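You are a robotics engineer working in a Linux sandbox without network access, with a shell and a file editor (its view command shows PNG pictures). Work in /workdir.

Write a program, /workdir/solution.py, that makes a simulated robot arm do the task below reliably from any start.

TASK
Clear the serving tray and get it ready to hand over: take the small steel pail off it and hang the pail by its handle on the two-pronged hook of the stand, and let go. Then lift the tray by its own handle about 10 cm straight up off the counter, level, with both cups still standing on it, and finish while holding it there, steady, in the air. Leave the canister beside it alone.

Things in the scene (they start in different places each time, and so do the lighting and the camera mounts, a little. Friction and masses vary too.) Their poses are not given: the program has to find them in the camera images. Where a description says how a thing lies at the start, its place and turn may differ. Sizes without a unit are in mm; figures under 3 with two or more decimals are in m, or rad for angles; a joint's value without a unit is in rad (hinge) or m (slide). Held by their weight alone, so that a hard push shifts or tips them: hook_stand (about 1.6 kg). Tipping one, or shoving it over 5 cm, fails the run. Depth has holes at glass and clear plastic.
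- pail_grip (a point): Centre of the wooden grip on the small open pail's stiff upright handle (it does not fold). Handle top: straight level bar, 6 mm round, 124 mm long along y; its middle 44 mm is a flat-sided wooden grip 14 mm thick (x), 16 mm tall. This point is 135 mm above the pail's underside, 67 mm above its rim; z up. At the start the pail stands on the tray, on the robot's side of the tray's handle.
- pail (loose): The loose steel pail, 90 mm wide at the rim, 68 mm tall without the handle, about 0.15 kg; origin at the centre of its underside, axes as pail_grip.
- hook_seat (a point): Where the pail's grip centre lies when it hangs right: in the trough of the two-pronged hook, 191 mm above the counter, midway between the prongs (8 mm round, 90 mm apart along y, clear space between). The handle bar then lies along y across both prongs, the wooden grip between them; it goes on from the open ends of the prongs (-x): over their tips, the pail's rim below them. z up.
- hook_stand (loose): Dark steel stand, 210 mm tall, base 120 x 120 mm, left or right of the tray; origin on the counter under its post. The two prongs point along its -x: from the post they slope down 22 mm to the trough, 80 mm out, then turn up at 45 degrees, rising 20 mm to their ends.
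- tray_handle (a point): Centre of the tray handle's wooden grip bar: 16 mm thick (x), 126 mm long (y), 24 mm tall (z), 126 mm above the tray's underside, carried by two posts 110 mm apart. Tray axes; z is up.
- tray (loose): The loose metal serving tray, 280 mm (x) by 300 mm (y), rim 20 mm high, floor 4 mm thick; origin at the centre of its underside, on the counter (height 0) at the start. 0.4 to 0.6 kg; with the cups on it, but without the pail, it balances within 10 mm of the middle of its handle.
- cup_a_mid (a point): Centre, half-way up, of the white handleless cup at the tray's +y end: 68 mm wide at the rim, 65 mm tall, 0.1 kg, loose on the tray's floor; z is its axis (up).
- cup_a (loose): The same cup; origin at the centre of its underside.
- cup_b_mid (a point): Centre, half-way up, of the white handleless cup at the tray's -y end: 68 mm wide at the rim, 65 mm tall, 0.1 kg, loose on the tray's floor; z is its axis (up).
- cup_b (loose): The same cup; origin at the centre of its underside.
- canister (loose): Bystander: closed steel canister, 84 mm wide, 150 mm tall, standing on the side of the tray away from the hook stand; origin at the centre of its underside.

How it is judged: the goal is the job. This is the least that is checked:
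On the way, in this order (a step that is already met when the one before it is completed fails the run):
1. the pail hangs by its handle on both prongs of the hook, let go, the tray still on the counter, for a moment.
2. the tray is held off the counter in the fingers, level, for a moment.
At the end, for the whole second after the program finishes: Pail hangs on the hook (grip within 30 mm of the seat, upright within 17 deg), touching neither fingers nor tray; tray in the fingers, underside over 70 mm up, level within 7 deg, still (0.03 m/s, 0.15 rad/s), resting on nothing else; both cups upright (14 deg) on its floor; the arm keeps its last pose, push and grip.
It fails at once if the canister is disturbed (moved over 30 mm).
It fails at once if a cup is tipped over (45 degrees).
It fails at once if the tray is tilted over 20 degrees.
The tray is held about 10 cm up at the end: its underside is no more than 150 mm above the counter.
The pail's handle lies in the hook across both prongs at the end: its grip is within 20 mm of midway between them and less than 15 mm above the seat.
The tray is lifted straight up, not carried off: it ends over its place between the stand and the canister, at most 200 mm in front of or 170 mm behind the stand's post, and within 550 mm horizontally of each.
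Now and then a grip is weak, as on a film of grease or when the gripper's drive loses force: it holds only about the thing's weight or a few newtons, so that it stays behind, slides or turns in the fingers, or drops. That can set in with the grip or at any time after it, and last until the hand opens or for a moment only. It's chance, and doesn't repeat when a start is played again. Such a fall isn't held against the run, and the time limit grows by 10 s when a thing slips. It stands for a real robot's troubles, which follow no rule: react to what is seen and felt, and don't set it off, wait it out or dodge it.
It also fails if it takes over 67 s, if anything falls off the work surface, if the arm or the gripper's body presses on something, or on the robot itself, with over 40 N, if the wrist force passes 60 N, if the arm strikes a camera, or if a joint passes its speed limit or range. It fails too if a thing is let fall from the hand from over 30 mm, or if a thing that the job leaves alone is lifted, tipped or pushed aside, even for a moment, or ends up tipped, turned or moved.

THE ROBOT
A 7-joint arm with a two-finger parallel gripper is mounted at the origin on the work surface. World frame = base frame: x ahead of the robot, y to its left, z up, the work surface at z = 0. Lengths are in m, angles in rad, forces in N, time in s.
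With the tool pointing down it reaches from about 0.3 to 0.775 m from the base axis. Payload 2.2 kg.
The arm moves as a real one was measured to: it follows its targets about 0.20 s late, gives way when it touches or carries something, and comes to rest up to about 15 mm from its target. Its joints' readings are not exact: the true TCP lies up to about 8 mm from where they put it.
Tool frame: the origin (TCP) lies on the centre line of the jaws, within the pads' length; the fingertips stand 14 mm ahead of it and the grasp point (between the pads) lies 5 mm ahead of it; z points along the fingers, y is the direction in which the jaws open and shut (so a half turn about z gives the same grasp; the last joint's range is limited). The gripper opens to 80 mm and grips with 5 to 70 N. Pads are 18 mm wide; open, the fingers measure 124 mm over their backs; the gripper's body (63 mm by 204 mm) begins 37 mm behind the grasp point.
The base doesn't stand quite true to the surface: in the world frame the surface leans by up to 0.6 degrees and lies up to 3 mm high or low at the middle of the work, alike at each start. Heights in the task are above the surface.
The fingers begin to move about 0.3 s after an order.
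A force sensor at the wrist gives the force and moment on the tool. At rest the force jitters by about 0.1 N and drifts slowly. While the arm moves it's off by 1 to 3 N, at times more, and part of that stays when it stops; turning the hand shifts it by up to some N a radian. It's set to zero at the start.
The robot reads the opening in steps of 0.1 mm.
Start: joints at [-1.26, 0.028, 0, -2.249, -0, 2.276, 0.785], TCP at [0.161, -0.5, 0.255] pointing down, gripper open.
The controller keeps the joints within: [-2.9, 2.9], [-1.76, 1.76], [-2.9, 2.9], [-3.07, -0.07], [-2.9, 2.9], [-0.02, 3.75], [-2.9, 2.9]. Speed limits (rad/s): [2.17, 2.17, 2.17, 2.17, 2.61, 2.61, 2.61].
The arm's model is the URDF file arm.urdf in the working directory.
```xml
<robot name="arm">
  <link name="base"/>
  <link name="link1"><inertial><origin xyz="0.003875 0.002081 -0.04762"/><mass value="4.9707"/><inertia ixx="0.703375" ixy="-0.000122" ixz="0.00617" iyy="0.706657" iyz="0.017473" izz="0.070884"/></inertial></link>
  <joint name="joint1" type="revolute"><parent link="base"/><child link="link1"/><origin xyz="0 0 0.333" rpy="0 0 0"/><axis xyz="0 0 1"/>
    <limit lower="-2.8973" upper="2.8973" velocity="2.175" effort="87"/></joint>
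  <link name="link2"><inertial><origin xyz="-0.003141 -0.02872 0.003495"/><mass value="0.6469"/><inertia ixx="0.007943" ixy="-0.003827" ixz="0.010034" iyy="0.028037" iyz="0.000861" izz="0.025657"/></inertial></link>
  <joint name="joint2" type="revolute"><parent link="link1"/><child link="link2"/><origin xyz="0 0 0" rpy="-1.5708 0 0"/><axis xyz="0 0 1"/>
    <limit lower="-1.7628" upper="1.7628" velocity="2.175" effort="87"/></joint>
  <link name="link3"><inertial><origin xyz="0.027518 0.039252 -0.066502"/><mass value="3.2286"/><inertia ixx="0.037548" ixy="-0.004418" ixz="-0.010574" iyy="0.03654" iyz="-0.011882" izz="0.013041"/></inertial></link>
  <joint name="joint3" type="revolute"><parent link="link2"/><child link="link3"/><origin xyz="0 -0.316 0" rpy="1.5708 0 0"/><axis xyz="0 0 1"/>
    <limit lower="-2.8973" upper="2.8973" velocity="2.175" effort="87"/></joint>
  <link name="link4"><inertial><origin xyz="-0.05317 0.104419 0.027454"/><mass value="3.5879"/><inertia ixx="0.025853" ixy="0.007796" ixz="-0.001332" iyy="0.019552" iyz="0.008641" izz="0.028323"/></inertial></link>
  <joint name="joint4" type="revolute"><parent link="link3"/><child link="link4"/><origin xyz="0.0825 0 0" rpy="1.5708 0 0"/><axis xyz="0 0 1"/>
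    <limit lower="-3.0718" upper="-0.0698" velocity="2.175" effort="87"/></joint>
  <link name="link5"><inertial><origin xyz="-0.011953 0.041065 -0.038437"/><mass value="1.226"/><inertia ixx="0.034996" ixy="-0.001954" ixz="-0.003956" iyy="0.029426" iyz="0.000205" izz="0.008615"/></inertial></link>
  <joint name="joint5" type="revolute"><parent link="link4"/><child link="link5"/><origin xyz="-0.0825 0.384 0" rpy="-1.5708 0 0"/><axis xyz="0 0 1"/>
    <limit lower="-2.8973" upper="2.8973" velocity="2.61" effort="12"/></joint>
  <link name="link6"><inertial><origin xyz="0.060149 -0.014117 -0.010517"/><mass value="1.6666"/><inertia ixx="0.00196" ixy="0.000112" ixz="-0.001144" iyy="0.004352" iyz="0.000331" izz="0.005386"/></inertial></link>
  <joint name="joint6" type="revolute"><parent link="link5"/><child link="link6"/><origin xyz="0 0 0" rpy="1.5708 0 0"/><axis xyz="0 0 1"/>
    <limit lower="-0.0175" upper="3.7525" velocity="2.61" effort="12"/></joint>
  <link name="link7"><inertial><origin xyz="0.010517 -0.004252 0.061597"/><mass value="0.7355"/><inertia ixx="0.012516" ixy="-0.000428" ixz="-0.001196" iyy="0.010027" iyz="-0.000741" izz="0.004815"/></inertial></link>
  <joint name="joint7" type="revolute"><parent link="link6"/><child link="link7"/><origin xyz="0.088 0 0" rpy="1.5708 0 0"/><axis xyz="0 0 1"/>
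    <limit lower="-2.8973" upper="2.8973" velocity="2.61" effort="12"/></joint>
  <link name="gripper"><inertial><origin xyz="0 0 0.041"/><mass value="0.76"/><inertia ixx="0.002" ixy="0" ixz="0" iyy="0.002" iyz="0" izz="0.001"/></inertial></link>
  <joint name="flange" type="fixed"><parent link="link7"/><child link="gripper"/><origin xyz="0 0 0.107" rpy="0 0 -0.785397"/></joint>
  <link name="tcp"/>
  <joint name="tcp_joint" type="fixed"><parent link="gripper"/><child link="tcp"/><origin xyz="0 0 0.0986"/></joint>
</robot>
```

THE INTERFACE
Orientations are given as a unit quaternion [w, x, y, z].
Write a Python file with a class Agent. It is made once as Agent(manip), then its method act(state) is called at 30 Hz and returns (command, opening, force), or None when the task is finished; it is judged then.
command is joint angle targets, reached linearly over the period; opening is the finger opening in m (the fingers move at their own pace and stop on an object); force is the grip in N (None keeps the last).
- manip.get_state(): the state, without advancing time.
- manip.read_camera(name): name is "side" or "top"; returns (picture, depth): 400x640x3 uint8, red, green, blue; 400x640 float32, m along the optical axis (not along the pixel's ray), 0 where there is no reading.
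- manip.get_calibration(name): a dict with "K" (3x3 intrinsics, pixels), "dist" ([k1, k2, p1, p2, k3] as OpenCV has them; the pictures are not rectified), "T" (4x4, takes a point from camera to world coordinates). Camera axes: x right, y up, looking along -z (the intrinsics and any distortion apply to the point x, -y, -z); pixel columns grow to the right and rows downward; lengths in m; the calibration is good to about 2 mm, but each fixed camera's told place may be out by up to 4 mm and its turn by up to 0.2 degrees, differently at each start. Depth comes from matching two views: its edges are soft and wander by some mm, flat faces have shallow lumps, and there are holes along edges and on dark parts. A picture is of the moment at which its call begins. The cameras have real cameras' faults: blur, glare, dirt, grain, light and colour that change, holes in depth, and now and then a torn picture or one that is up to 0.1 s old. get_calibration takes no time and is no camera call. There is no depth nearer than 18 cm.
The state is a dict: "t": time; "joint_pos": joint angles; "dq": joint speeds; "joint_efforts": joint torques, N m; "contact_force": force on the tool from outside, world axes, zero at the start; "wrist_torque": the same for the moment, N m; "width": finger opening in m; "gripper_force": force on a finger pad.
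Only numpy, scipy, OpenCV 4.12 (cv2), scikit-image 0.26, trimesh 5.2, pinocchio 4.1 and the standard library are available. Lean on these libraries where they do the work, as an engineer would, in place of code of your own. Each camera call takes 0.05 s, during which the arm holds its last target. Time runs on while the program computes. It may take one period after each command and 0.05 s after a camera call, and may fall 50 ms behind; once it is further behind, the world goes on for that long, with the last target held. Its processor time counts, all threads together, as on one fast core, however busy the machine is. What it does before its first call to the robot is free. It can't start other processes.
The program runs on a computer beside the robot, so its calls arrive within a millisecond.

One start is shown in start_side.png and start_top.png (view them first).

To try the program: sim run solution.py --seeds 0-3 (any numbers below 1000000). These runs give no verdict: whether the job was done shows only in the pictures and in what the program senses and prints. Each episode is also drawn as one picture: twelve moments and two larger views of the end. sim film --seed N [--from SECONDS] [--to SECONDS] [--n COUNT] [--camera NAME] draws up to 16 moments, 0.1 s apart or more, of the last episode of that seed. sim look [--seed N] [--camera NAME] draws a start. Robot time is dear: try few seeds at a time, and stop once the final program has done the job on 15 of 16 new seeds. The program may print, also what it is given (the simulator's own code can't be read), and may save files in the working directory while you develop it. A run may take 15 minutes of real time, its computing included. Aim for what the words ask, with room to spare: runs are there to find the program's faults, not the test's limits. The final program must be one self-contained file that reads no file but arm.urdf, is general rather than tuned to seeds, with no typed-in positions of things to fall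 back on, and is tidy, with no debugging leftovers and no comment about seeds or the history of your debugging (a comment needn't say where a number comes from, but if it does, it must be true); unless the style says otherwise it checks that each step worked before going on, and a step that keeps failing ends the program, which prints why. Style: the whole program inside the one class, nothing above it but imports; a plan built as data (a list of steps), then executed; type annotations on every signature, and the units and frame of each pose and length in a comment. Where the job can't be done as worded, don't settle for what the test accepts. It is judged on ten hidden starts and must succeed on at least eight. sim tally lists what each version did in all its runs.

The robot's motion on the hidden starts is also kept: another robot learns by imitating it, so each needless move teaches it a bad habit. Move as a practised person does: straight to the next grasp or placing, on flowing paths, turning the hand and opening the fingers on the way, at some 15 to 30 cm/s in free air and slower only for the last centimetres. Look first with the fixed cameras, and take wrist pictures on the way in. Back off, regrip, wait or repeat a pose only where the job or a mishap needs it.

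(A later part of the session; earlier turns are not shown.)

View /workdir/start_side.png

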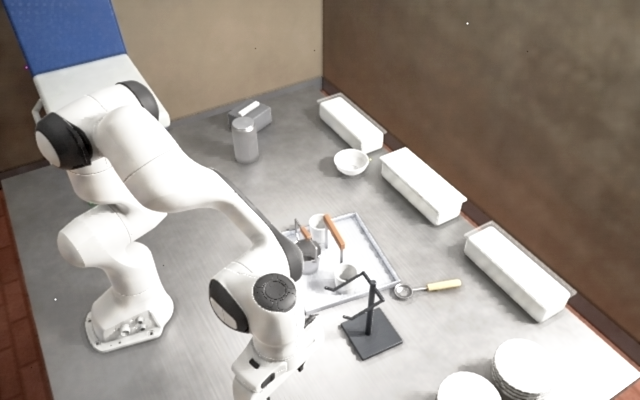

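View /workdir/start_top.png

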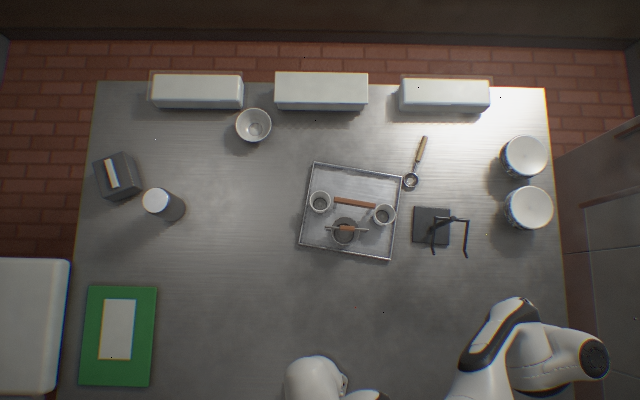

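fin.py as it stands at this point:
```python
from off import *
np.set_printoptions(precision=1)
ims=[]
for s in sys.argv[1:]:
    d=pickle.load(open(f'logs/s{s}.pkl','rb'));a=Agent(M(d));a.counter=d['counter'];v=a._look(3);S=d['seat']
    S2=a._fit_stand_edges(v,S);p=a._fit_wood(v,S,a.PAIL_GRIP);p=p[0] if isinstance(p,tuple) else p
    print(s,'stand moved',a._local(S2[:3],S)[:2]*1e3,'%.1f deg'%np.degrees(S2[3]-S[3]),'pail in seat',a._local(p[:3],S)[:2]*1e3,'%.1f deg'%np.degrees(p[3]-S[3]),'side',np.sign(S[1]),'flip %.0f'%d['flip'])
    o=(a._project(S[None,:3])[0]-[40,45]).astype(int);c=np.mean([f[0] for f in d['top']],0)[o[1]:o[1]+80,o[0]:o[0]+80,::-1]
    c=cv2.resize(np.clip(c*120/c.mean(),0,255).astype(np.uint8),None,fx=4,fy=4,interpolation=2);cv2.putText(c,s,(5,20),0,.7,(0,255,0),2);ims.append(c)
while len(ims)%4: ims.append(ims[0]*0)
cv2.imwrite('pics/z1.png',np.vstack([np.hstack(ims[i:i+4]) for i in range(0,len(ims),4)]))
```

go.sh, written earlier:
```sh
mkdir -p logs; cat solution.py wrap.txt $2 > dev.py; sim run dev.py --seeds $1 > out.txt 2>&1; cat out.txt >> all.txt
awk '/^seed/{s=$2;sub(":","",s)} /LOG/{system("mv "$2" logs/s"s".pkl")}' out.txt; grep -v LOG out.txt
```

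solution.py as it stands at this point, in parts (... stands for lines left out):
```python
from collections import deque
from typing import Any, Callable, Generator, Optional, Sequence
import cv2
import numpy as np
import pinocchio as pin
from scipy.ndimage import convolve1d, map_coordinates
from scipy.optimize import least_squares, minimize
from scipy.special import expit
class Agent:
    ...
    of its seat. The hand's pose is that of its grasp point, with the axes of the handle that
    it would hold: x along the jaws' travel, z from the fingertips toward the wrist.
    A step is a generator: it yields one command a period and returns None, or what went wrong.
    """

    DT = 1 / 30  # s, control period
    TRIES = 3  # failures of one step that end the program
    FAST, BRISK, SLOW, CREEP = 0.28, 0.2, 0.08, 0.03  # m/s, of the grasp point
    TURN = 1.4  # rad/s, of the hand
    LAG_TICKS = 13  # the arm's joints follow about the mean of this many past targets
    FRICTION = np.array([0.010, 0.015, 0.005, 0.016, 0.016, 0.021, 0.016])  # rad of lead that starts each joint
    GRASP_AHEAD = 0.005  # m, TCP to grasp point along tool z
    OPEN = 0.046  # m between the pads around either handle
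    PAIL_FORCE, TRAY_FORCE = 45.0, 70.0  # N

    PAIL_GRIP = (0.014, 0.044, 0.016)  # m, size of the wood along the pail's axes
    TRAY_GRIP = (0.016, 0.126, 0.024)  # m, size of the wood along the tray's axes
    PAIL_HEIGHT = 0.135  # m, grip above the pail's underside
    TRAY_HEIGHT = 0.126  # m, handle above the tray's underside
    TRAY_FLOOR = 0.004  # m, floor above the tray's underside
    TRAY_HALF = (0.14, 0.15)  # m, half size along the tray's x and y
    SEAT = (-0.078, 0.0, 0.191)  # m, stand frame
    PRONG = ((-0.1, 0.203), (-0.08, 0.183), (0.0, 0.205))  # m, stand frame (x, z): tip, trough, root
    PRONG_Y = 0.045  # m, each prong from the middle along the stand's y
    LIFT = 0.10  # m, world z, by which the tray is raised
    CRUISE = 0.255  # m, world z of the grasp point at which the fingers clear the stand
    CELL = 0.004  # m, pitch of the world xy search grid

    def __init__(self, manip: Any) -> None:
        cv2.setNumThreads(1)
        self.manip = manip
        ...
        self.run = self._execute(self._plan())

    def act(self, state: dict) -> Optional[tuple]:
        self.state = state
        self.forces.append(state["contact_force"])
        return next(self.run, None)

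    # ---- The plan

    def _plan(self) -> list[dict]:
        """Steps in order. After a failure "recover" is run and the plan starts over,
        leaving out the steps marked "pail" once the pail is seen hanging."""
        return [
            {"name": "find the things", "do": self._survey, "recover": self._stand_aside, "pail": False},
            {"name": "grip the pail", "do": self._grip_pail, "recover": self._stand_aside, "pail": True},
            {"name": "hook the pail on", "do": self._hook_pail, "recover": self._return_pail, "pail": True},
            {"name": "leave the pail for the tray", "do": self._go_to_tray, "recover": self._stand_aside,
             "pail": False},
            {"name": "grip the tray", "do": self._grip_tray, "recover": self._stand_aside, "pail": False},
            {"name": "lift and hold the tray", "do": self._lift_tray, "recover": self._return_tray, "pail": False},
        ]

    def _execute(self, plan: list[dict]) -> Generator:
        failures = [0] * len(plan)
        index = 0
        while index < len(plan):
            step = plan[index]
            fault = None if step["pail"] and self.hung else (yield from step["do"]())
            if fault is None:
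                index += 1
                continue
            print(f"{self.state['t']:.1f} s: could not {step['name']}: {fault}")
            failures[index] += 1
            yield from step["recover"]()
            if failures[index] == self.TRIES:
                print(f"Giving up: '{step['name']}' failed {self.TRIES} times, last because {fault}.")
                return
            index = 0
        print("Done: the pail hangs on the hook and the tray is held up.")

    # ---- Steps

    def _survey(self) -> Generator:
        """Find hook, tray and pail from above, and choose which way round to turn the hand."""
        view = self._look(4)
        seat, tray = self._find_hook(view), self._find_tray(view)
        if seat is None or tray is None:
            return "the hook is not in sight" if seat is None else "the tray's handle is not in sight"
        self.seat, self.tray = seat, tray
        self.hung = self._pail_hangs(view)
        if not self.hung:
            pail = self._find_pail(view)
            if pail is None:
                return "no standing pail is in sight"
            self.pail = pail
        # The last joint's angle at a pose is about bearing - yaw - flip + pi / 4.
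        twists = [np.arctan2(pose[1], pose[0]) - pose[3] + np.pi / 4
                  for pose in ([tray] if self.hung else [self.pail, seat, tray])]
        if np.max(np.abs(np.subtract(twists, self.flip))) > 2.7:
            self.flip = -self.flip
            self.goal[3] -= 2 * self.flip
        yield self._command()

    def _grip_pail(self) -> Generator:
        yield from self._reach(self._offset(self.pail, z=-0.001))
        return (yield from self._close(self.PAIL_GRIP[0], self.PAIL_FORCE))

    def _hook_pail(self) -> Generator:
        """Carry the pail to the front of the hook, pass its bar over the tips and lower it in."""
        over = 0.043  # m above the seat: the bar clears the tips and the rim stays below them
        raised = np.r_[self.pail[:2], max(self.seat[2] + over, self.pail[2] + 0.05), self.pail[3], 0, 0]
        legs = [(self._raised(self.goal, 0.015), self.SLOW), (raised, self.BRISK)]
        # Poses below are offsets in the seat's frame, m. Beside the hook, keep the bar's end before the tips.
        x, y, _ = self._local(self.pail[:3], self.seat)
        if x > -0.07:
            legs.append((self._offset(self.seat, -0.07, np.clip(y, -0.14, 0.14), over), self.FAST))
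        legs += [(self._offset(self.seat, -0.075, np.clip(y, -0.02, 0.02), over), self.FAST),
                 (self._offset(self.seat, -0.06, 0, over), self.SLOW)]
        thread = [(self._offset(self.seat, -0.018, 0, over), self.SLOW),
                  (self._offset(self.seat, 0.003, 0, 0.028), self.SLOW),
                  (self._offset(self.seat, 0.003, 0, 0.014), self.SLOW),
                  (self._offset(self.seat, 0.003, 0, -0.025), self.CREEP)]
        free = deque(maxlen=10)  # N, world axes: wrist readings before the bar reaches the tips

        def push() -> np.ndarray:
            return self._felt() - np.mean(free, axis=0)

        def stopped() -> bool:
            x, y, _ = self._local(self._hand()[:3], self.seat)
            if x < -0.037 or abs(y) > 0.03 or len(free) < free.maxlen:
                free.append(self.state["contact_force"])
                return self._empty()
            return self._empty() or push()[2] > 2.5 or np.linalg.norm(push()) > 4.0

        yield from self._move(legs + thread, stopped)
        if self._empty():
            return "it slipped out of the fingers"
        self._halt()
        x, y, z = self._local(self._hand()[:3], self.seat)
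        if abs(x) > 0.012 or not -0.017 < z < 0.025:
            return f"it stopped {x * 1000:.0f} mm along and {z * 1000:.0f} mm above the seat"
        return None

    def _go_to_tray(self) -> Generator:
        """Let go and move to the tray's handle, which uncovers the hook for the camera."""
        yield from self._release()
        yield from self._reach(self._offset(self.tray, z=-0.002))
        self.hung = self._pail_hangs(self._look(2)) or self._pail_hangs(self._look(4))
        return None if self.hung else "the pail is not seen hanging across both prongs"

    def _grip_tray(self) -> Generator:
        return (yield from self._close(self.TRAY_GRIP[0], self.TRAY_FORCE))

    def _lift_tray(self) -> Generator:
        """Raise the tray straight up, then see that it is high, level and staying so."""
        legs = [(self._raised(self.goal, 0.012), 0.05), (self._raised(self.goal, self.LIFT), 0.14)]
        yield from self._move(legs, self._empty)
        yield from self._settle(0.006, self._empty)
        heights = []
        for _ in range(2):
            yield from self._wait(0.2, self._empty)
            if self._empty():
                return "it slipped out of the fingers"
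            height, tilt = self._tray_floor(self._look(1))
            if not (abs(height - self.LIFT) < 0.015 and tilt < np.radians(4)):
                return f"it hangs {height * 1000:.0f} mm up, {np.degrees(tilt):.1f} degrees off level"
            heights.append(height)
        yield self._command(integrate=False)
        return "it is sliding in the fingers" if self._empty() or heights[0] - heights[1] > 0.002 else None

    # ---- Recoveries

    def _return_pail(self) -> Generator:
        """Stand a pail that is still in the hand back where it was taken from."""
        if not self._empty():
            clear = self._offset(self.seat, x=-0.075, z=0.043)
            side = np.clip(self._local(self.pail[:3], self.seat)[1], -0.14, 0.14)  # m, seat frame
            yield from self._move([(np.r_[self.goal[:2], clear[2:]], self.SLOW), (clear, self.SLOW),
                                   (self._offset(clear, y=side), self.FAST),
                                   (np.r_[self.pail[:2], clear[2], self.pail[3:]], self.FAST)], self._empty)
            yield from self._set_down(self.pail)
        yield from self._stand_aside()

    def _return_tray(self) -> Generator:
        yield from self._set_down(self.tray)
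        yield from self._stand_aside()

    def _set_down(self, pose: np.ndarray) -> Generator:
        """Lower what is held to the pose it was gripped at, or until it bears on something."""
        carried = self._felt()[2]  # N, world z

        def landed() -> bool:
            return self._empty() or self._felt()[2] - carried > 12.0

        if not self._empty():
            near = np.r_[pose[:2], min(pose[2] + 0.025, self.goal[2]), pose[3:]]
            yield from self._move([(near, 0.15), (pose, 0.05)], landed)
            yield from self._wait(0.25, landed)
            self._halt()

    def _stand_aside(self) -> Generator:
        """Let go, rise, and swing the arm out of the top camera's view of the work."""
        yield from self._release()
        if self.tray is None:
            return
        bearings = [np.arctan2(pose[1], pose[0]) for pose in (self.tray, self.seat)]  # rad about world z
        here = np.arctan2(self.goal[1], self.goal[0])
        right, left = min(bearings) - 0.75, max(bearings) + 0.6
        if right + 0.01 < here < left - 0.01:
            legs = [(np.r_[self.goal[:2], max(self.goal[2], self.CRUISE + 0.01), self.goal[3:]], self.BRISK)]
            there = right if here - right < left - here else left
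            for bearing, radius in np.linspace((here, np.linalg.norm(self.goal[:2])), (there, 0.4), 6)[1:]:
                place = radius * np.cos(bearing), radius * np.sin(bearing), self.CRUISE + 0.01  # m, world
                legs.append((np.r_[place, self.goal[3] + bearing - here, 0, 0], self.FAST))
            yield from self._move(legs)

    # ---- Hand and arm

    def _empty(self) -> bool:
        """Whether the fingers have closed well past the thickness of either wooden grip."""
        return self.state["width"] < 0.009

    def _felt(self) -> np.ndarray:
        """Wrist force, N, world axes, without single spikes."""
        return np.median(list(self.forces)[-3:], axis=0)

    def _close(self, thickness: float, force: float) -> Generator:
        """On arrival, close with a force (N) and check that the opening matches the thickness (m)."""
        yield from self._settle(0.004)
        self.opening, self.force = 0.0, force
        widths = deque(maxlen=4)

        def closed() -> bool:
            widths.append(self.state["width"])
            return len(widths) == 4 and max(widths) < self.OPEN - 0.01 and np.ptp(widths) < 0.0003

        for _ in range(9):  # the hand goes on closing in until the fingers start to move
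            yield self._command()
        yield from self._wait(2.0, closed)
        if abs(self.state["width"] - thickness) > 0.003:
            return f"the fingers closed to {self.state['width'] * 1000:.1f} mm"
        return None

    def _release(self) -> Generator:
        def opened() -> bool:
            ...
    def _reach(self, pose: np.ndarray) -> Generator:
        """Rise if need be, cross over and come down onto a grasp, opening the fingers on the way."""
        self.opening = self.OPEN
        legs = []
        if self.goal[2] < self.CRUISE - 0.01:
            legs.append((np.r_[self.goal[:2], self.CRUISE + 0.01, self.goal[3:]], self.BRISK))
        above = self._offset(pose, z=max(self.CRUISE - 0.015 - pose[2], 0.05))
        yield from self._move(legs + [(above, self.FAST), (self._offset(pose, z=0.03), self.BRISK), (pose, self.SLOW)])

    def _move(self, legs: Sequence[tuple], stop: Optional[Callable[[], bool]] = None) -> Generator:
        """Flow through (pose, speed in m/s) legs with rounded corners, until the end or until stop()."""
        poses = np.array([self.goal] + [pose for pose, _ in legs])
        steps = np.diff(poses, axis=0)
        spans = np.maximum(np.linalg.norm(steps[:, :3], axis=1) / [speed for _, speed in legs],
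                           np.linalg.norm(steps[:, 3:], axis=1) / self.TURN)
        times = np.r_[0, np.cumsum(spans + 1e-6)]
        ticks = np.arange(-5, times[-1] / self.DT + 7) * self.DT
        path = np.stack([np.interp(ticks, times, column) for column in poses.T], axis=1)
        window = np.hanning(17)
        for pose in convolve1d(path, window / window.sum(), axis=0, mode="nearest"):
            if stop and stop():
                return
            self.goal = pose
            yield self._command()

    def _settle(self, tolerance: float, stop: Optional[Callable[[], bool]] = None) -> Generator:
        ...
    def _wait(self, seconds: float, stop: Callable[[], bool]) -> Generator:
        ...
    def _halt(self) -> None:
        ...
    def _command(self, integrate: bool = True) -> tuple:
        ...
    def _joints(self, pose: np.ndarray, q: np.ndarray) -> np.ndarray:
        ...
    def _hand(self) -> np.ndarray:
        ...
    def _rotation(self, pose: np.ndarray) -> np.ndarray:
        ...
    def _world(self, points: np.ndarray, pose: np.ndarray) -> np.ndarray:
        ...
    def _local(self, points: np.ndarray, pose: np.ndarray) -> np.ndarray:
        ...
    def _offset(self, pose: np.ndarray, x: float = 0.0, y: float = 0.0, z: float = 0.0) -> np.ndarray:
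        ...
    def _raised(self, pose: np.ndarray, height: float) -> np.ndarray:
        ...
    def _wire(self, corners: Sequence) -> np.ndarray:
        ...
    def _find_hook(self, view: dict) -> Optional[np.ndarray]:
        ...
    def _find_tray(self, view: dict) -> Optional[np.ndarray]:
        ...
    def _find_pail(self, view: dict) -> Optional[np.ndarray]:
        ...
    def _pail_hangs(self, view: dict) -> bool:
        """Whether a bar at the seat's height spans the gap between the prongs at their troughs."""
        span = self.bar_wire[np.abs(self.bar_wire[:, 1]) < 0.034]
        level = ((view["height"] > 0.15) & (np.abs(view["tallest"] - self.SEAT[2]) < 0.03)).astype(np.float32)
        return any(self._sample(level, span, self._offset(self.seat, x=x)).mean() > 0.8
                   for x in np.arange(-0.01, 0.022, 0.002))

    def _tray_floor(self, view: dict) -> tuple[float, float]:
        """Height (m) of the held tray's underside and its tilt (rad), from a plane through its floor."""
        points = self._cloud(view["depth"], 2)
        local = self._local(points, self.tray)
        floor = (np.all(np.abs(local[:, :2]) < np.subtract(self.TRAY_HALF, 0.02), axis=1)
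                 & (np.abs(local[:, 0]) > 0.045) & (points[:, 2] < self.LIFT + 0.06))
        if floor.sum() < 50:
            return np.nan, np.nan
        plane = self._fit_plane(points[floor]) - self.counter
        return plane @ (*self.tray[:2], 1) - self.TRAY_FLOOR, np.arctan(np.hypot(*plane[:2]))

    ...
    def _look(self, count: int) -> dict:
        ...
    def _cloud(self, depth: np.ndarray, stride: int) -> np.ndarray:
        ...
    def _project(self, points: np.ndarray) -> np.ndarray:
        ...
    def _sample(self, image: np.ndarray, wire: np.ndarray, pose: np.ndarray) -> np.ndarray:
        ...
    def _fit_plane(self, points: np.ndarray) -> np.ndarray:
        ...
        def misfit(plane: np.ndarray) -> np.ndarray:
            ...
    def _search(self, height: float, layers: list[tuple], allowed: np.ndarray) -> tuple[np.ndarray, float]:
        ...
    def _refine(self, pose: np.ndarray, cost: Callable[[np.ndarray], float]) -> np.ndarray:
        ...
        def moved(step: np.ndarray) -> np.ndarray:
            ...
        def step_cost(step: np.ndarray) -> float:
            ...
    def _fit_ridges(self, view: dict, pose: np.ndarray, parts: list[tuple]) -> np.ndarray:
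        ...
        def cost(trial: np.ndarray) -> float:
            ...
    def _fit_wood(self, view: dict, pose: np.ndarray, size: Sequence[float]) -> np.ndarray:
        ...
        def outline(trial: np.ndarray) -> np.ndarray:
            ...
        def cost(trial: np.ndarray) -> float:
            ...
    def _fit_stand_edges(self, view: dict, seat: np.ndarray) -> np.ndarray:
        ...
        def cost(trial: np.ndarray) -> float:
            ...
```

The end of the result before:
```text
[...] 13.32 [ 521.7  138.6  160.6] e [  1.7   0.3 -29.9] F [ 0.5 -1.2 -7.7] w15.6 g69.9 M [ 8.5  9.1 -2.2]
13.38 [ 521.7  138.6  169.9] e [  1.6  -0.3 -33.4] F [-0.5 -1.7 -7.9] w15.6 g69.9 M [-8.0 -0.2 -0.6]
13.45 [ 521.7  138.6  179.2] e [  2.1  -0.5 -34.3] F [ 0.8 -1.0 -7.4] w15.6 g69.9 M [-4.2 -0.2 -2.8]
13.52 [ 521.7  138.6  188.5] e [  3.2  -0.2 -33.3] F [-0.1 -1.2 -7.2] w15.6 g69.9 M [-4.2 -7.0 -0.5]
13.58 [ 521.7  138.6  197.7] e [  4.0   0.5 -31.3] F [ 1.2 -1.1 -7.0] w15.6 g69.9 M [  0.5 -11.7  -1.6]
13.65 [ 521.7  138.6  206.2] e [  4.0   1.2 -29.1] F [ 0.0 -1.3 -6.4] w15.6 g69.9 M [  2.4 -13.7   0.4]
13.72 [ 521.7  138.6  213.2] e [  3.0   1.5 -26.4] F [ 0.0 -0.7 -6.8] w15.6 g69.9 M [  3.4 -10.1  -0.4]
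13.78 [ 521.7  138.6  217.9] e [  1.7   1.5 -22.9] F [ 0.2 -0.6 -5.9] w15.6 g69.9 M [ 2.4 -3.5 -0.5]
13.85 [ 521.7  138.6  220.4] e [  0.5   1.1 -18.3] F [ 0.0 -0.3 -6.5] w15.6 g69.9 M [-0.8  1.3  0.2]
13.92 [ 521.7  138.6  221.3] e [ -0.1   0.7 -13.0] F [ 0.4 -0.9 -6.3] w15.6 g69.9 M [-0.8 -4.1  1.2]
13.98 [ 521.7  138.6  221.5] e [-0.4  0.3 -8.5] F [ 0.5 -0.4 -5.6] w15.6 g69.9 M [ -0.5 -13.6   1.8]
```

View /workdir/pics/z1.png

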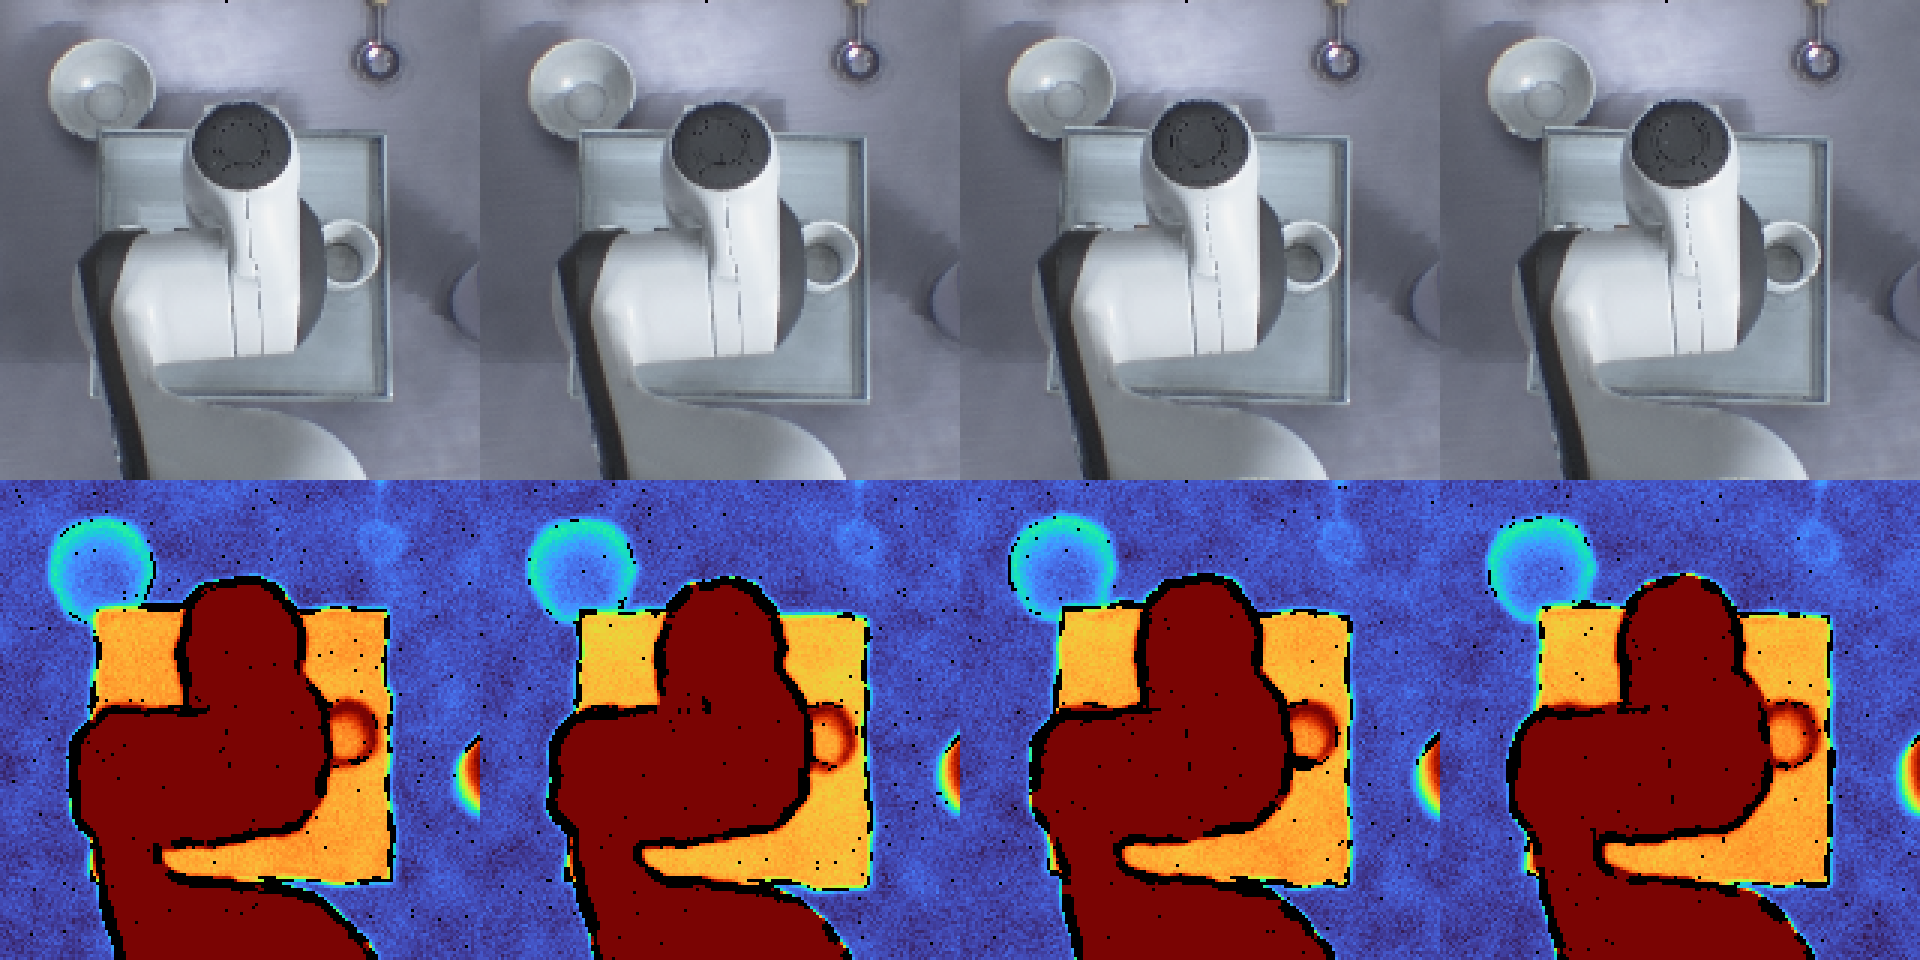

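```bash
cd /workdir; python - <<'E'
s=open('solution.py').read()
a=s.index("    # ---- The plan");b=s.index("    # ---- Hand and arm")
s=s[:a]+'''    # ---- The plan

    def _plan(self) -> list[dict]:
        """The steps in order. Those marked "pail" are left out once the pail is seen hanging.
        After a failure "recover" is run, which returns the step to go on from."""
        return [
            {"name": "find the things", "do": self._survey, "recover": self._stand_aside, "pail": False},
            {"name": "grip the pail", "do": self._grip_pail, "recover": self._stand_aside, "pail": True},
            {"name": "hook the pail on", "do": self._hook_pail, "recover": self._return_pail, "pail": True},
            {"name": "leave the pail hanging", "do": self._go_to_tray, "recover": self._stand_aside, "pail": False},
            {"name": "grip the tray", "do": self._grip_tray, "recover": self._stand_aside, "pail": False},
            {"name": "lift and hold the tray", "do": self._lift_tray, "recover": self._return_tray, "pail": False},
        ]

    def _execute(self, plan: list[dict]) -> Generator:
        failures = [0] * len(plan)
        index = 0
        while index < len(plan):
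            step = plan[index]
            fault = None if step["pail"] and self.hung else (yield from step["do"]())
            if fault is None:
                index += 1
                continue
            print(f"{self.state['t']:.1f} s: could not {step['name']}: {fault}")
            failures[index] += 1
            resume = yield from step["recover"]()
            if failures[index] == self.TRIES:
                print(f"Giving up: '{step['name']}' failed {self.TRIES} times, last because {fault}.")
                return
            index = [entry["do"] for entry in plan].index(resume)
        print("Done: the pail hangs on the hook and the tray is held up.")

    # ---- Steps

    def _survey(self) -> Generator:
        """Find hook, tray and pail from above, and choose which way round to turn the hand."""
        view = self._look(4)
        seat, tray = self._find_hook(view), self._find_tray(view)
        if seat is None or tray is None:
            return "the hook is not in sight" if seat is None else "the tray's handle is not in sight"
        self.seat, self.tray = seat, tray
        self.hung = self._pail_hangs(view)
        if not self.hung:
            pail = self._find_pail(view)
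            if pail is None:
                return "no standing pail is in sight"
            self.pail = pail
        # The last joint's angle at a pose is about bearing - yaw + pi / 4 - flip.
        twists = [np.arctan2(pose[1], pose[0]) - pose[3] + np.pi / 4
                  for pose in ([tray] if self.hung else [self.pail, seat, tray])]
        if np.max(np.abs(np.subtract(twists, self.flip))) > 2.7:
            self.flip = -self.flip
            self.goal[3] -= 2 * self.flip
        yield self._command()

    def _grip_pail(self) -> Generator:
        """Grip the wood from above. Close to the hook the hand twists to keep its body off the
        prongs, and the pail turns to suit as the fingers close."""
        hook = self._world(self.hook_wire, self.seat)
        for twist in sorted(np.linspace(-0.7, 0.7, 29), key=abs):
            grasp = self._offset(self.pail, z=-0.002) + (0, 0, 0, twist, 0, 0)
            if np.all(np.max(np.abs(self._local(hook, grasp)[:, :2]) - self.BODY_HALF, axis=1) > 0.005):
                yield from self._reach(grasp)
                return (yield from self._close(self.PAIL_GRIP[0], self.PAIL_FORCE))
        return "it stands under the hook, where the hand does not fit"

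    def _hook_pail(self) -> Generator:
        """Carry the pail to the front of the hook, pass its bar over the tips and lower it until it bears."""
        # Offsets in the seat's frame, m. The bar lands just behind the trough, on the gentler slope.
        thread = [(self._offset(self.seat, -0.06, 0, self.OVER), self.SLOW),
                  (self._offset(self.seat, -0.016, 0, self.OVER), self.SLOW),
                  (self._offset(self.seat, 0.005, 0, 0.028), self.SLOW),
                  (self._offset(self.seat, 0.005, 0, -0.025), self.CREEP)]
        free = deque(maxlen=10)  # N, world axes: wrist readings before the bar reaches the tips

        def stopped() -> bool:
            x, y, _ = self._local(self._hand()[:3], self.seat)
            if x < -0.037 or abs(y) > 0.03 or len(free) < free.maxlen:
                free.append(self.state["contact_force"])
                return self._empty()
            push = self._felt() - np.mean(free, axis=0)
            return self._empty() or push[2] > 2.5 or np.linalg.norm(push) > 4.0

        yield from self._move(self._pail_route() + thread, stopped)
        if self._empty():
            return "it slipped out of the fingers"
        self._halt()
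        x, _, z = self._local(self.goal[:3], self.seat)
        if abs(x) > 0.014 or not -0.017 < z < 0.025:
            return f"it stopped {x * 1000:.0f} mm along and {z * 1000:.0f} mm above the seat"
        return None

    def _pail_route(self) -> list[tuple]:
        """Legs from where the pail stands to the front of the hook, keeping its bar before the tips."""
        front = -0.075  # m, x in the seat's frame
        x, y, z = self._local(self.pail[:3], self.seat)
        legs = [(self._raised(self.pail, 0.015), self.SLOW)]
        if abs(y) < 0.14:
            legs = [(np.r_[self._offset(self.seat, min(x, front), y, z + 0.015)[:3], self.goal[3:]], self.SLOW)]
        legs.append((self._raised(legs[0][0], self.OVER - z - 0.015), self.BRISK))
        if abs(y) >= 0.14 and x > front:
            legs.append((self._offset(self.seat, front, np.sign(y) * 0.14, self.OVER), self.FAST))
        return legs + [(self._offset(self.seat, front, np.clip(y, -0.02, 0.02), self.OVER), self.FAST)]

    def _go_to_tray(self) -> Generator:
        """Let go and move to the tray's handle, which uncovers the hook for the camera."""
        yield from self._release()
        yield from self._reach(self._offset(self.tray, z=-0.004))
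        self.hung = self.hung or self._pail_hangs(self._look(1)) or self._pail_hangs(self._look(4))
        return None if self.hung else "it is not seen across both prongs"

    def _grip_tray(self) -> Generator:
        return (yield from self._close(self.TRAY_GRIP[0], self.TRAY_FORCE))

    def _lift_tray(self) -> Generator:
        """Raise the tray straight up, then see that it is high, level and staying so."""
        sag = 0.004  # m, world z, that the loaded arm falls short
        legs = [(self._raised(self.goal, 0.012), 0.05), (self._raised(self.goal, self.LIFT + sag), 0.14)]
        yield from self._move(legs, self._empty)
        yield from self._settle(0.006, self._empty)
        before = np.inf  # m, height at the previous look
        for _ in range(5):
            yield from self._wait(0.2, self._empty)
            if self._empty():
                return "it slipped out of the fingers"
            height, tilt = self._tray_floor(self._look(1))
            if not (abs(height - self.LIFT) < 0.013 and tilt < np.radians(4)):
                return f"it hangs {height * 1000:.0f} mm up, {np.degrees(tilt):.1f} degrees off level"
            if before - height < 0.0015:
                return None
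            before = height
        return "it keeps sliding in the fingers"

    # ---- Recoveries

    def _return_pail(self) -> Generator:
        """Regrip a pail that stayed behind; stand one that is still held back in its place; else look for it."""
        if self._stayed_behind(self.pail):
            yield from self._release()
            return self._grip_pail
        if not self._empty():
            over = np.r_[self.goal[:2], self.seat[2] + self.OVER, self.seat[3:]]
            back = [(pose, self.BRISK) for pose, _ in self._pail_route()[:0:-1]]
            yield from self._move([(over, self.CREEP), (self._offset(self.seat, -0.06, 0, self.OVER), self.SLOW)]
                                  + back, self._empty)
            yield from self._set_down(np.r_[self.goal[:2], self.pail[2], self.goal[3:]], 4.0)
        return (yield from self._stand_aside())

    def _return_tray(self) -> Generator:
        """Set the tray down for a fresh grip; if it fell, look for it first."""
        if not self._stayed_behind(self.tray):
            yield from self._set_down(self.tray, 9.0)
            if self._empty():
                return (yield from self._stand_aside())
        return self._go_to_tray

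    def _stayed_behind(self, pose: np.ndarray) -> bool:
        """Whether the fingers came up empty right above the pose they gripped at."""
        return self._empty() and np.linalg.norm(self._hand()[:3] - pose[:3]) < 0.035

    def _set_down(self, pose: np.ndarray, relief: float) -> Generator:
        """Lower what is held toward a pose until the wrist's load eases by relief (N)."""
        carried = np.mean(self.forces, axis=0)[2]  # N, world z

        def landed() -> bool:
            return self._empty() or (self._hand()[2] < pose[2] + 0.04 and self._felt()[2] - carried > relief)

        if not self._empty():
            yield from self._move([(self._raised(pose, 0.025), 0.15), (self._raised(pose, -0.015), 0.05)], landed)
            self._halt()

    def _stand_aside(self) -> Generator:
        """Let go, rise, and swing the arm out of the top camera's view of the work."""
        yield from self._release()
        if self.tray is None:
            return self._survey
        bearings = [np.arctan2(pose[1], pose[0]) for pose in (self.tray, self.seat)]  # rad about world z
        here = np.arctan2(self.goal[1], self.goal[0])
        right, left = min(bearings) - 0.75, max(bearings) + 0.6
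        if right + 0.05 < here < left - 0.05:
            level = self.CRUISE + 0.01  # m, world z
            legs = [(np.r_[self.goal[:2], level, self.goal[3:]], self.BRISK)]
            there = right if here - right < left - here else left
            for bearing, radius in np.linspace((here, np.linalg.norm(self.goal[:2])), (there, 0.4), 6)[1:]:
                yaw = self.goal[3] + bearing - here
                legs.append((np.r_[radius * np.cos(bearing), radius * np.sin(bearing), level, yaw, 0, 0], self.FAST))
            yield from self._move(legs)
        return self._survey

'''+s[b:]
s=s.replace("0.28, 0.2, 0.08, 0.03  #","0.28, 0.2, 0.08, 0.04  #")
s=s.replace("    OPEN = 0.046","    BODY_HALF = (0.102, 0.032)  # m, half size of the gripper's body along the hand pose's x and y\n    OPEN = 0.046")
s=s.replace("    LIFT = 0.10","    OVER = 0.043  # m, grip above the seat when the bar clears the tips and the rim stays below them\n    LIFT = 0.10")
a=s.index("        legs = []\n        if self.goal[2] < self.CRUISE");b=s.index("    def _move(")
s=s[:a]+'''        legs = []
        if np.linalg.norm(self.goal[:2] - pose[:2]) > 0.02:
            if self.goal[2] < self.CRUISE - 0.01:
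                legs.append((np.r_[self.goal[:2], self.CRUISE + 0.01, self.goal[3:]], self.BRISK))
            legs.append((np.r_[pose[:2], self.CRUISE - 0.015, pose[3:]], self.FAST))
        if legs or self.goal[2] > pose[2] + 0.03:
            legs.append((self._raised(pose, 0.03), self.BRISK))
        yield from self._move(legs + [(pose, self.SLOW)])

'''+s[b:]
a=s.index('        """Whether a bar at the seat');b=s.index("    def _tray_floor")
s=s[:a]+'''        """Whether a level bar spans the gap between the prongs' troughs, as far as the arm lets it be seen."""
        span = self.bar_wire[np.abs(self.bar_wire[:, 1]) < 0.034]
        level = ((view["height"] > 0.15) & (np.abs(view["tallest"] - self.SEAT[2]) < 0.03)).astype(np.float32)
        arm = cv2.dilate((view["tallest"] > 0.235).astype(np.float32), np.ones((3, 3)))
        for x in np.arange(-0.01, 0.022, 0.002):  # m, seat frame
            bar = self._offset(self.seat, x=x)
            seen = self._sample(arm, span, bar) < 0.5
            if seen.mean() > 0.3 and self._sample(level, span, bar)[seen].mean() > 0.8:
                return True
        return False

'''+s[b:]
open('solution.py','w').write(s)
E
cat > inj.txt <<'E'

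Logged=Agent
class Agent(Logged):
    fired=None
    def act(s,st):
        k=int(s.camera['T'][0,3]*1e6)
        mode={298706:('y',.17),283569:('y',.05),293230:('stay',0),306486:('y',.008),284195:('tray',.02),292524:('block',0)}[k]
        if s.fired is None and s.pail is not None and s.opening==0 and st['gripper_force']>15:
            h=s._hand();l=s._local(h[:3],s.seat)
            if (mode[0]=='y' and abs(s._local(s.goal[:3],s.seat)[1])<mode[1]+.03) or (mode[0]=='stay' and s.goal[2]>s.pail[2]-.0018) or (mode[0]=='tray' and s.hung and s.goal[2]>s.tray[2]+mode[1]):
                s.fired=st['t'];print('INJECT',mode,st['t'])
        if mode[0]=='block' and s.seat is not None and s.opening==0:
            l=s._local(s._hand()[:3],s.seat)
            if s.fired is None and l[0]>-.028 and abs(l[1])<.02: s.fired=st['t'];print('INJECT block')
            if s.fired and st['t']<s.fired+.2: st=dict(st,contact_force=st['contact_force']+[-6,0,0])
            return super().act(st)
        if s.fired and s.fired+.4<st['t']<s.fired+.6: st=dict(st,width=.005)
        r=super().act(st)
        if r and s.fired and st['t']<s.fired+.6: r=(r[0],.03,r[2])
        return r
E
bash go.sh 0-5 inj.txt; python fin.py {0..5}
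```

```text
seed 0: ran (50.65 s, 2.17 s of it while the program computed)
  peaks (forces smoothed over 0.04 s; joint_speed as a share of its limit): {'wrist_N': 11.34, 'joint_speed': 0.49}
  printed:
    closed 5.6 [ 1.  -1.1  2.7 -2.9 -1.9 -1.5] w 13.7 g 44.8
    INJECT ('y', 0.17) 6.775
    7.2 s: could not hook the pail on: it slipped out of the fingers
    closed 14.2 [ 1.1  0.2  3.   2.  -0.7  2.4] w 15.4 g 44.8
    halt 19.1 [  6.5  -0.5 -19.7]
    19.1 s: could not hook the pail on: it stopped 6 mm along and -20 mm above the seat
    halt 25.4 [ 164.3 -274.6  -48.9]
    closed 33.3 [ 1.2 -0.8  2.9 -0.2 -2.3 -2.2] w 15.4 g 44.3
    halt 38.8 [  4.5   1.4 -18.8]
    38.8 s: could not hook the pail on: it stopped 5 mm along and -19 mm above the seat
    halt 45.9 [ 329.9 -325.1  -49.2]
    Giving up: 'hook the pail on' failed 3 times, last because it stopped 5 mm along and -19 mm above the seat.
seed 1: ran (15.18 s, 4.0 s of it while the program computed)
  peaks (forces smoothed over 0.04 s; joint_speed as a share of its limit): {'wrist_N': 3.04, 'joint_speed': 0.3}
  printed:
    closed 5.2 [-0.1 -0.5  0.6 -0.6  1.6  2.6] w 13.7 g 44.6
    INJECT ('y', 0.05) 6.8583
    7.3 s: could not hook the pail on: it slipped out of the fingers
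    9.4 s: could not find the things: no standing pail is in sight
    11.2 s: could not grip the pail: it stands under the hook, where the hand does not fit
    11.2 s: could not find the things: no standing pail is in sight
    12.9 s: could not grip the pail: it stands under the hook, where the hand does not fit
    12.9 s: could not find the things: no standing pail is in sight
    Giving up: 'find the things' failed 3 times, last because no standing pail is in sight.
seed 2: ran (18.84 s, 0.71 s of it while the program computed)
  peaks (forces smoothed over 0.04 s; joint_speed as a share of its limit): {'wrist_N': 10.85, 'joint_speed': 0.36}
  printed:
    closed 5.0 [-0.3 -0.4  0.5 -0.4  2.   2.2] w 13.7 g 44.9
    INJECT ('stay', 0) 5.075
    5.5 s: could not hook the pail on: it slipped out of the fingers
    closed 7.3 [ 0.5 -0.2  1.4  0.1  0.6  0.1] w 13.7 g 45.0
    halt 11.2 [ 5.  -0.7  0.2]
    closed 15.1 [ 0.7 -0.3  2.3 -2.1  1.2  4.3] w 15.6 g 69.4
    floor 99.5 mm 0.3 deg
    floor 98.8 mm 0.6 deg
    Done: the pail hangs on the hook and the tray is held up.
seed 3: ran (13.83 s, 2.75 s of it while the program computed)
  peaks (forces smoothed over 0.04 s; joint_speed as a share of its limit): {'wrist_N': 2.49, 'joint_speed': 0.35}
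  printed:
    closed 4.8 [-0.3 -0.3  0.6 -2.8  1.6  2.4] w 13.8 g 44.2
    INJECT ('y', 0.008) 7.25
    7.7 s: could not hook the pail on: it slipped out of the fingers
    10.6 s: could not grip the pail: it stands under the hook, where the hand does not fit
    11.5 s: could not grip the pail: it stands under the hook, where the hand does not fit
    12.4 s: could not grip the pail: it stands under the hook, where the hand does not fit
    Giving up: 'grip the pail' failed 3 times, last because it stands under the hook, where the hand does not fit.
seed 4: ran (23.95 s, 0.92 s of it while the program computed)
  peaks (forces smoothed over 0.04 s; joint_speed as a share of its limit): {'wrist_N': 8.82, 'joint_speed': 0.45}
  printed:
    closed 4.9 [ 0.1 -0.3  0.7 -0.1  2.4  2.1] w 13.7 g 44.9
    halt 9.2 [ 4.4 -1.2 -3. ]
    closed 13.3 [ 0.7 -0.5  2.7 -0.8 -0.   1.8] w 15.6 g 69.6
    INJECT ('tray', 0.02) 13.8833
    14.3 s: could not lift and hold the tray: it slipped out of the fingers
    closed 20.2 [ 1.6  0.3  1.7  2.7 -1.   1.6] w 15.6 g 69.8
    floor 102.6 mm 2.6 deg
    floor 101.9 mm 2.2 deg
    Done: the pail hangs on the hook and the tray is held up.
seed 5: ran (35.27 s, 1.37 s of it while the program computed)
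  peaks (forces smoothed over 0.04 s; joint_speed as a share of its limit): {'wrist_N': 9.1, 'joint_speed': 0.38}
  printed:
    closed 5.0 [-0.3 -0.5  0.5 -2.7  2.2  1.8] w 13.6 g 45.0
    INJECT block
    halt 8.2 [-18.7  -2.9  40.7]
    8.2 s: could not hook the pail on: it stopped -19 mm along and 41 mm above the seat
    halt 12.9 [  69.6 -401.2  -52.9]
    closed 19.6 [ 0.1 -0.2  1.9  2.4  2.1  2.3] w 13.6 g 45.0
    20.3 s: could not hook the pail on: it slipped out of the fingers
    closed 22.7 [-0.7 -0.   1.7 -0.7  1.5 -0.2] w 13.6 g 45.0
    halt 27.1 [6.  1.4 0.4]
    closed 31.6 [ 0.2  0.9  2.5  0.5 -0.2 -0.4] w 15.5 g 69.8
    floor 99.6 mm 0.6 deg
    floor 100.1 mm 0.5 deg
    Done: the pail hangs on the hook and the tray is held up.
seed 0 drawn, picture: /workdir/pics/film_26_0.png
seed 1 drawn, picture: /workdir/pics/film_26_1.png
seed 2 drawn, picture: /workdir/pics/film_26_2.png
seed 3 drawn, picture: /workdir/pics/film_26_3.png
seed 4 drawn, picture: /workdir/pics/film_26_4.png
seed 5 drawn, picture: /workdir/pics/film_26_5.png
6 run
0 stand moved [14.1  5.6] 1.0 deg pail in seat [0. 0.] 0.0 deg side 1.0 flip 2
1 stand moved [0.1 0. ] 0.0 deg pail in seat [  8.2 -32.9] -27.5 deg side -1.0 flip -2
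2 stand moved [ 0.4 -0.2] -0.0 deg pail in seat [-1.   3.1] 2.4 deg side -1.0 flip -2
3 stand moved [-0.2 -0.3] -0.4 deg pail in seat [0. 0.] 0.0 deg side 1.0 flip 2
4 stand moved [ 0.  -0.1] -0.0 deg pail in seat [-2.   1.7] 0.5 deg side -1.0 flip -2
5 stand moved [ 0.4 -0.1] 0.0 deg pail in seat [-0.8  7. ] -3.2 deg side 1.0 flip 2
```

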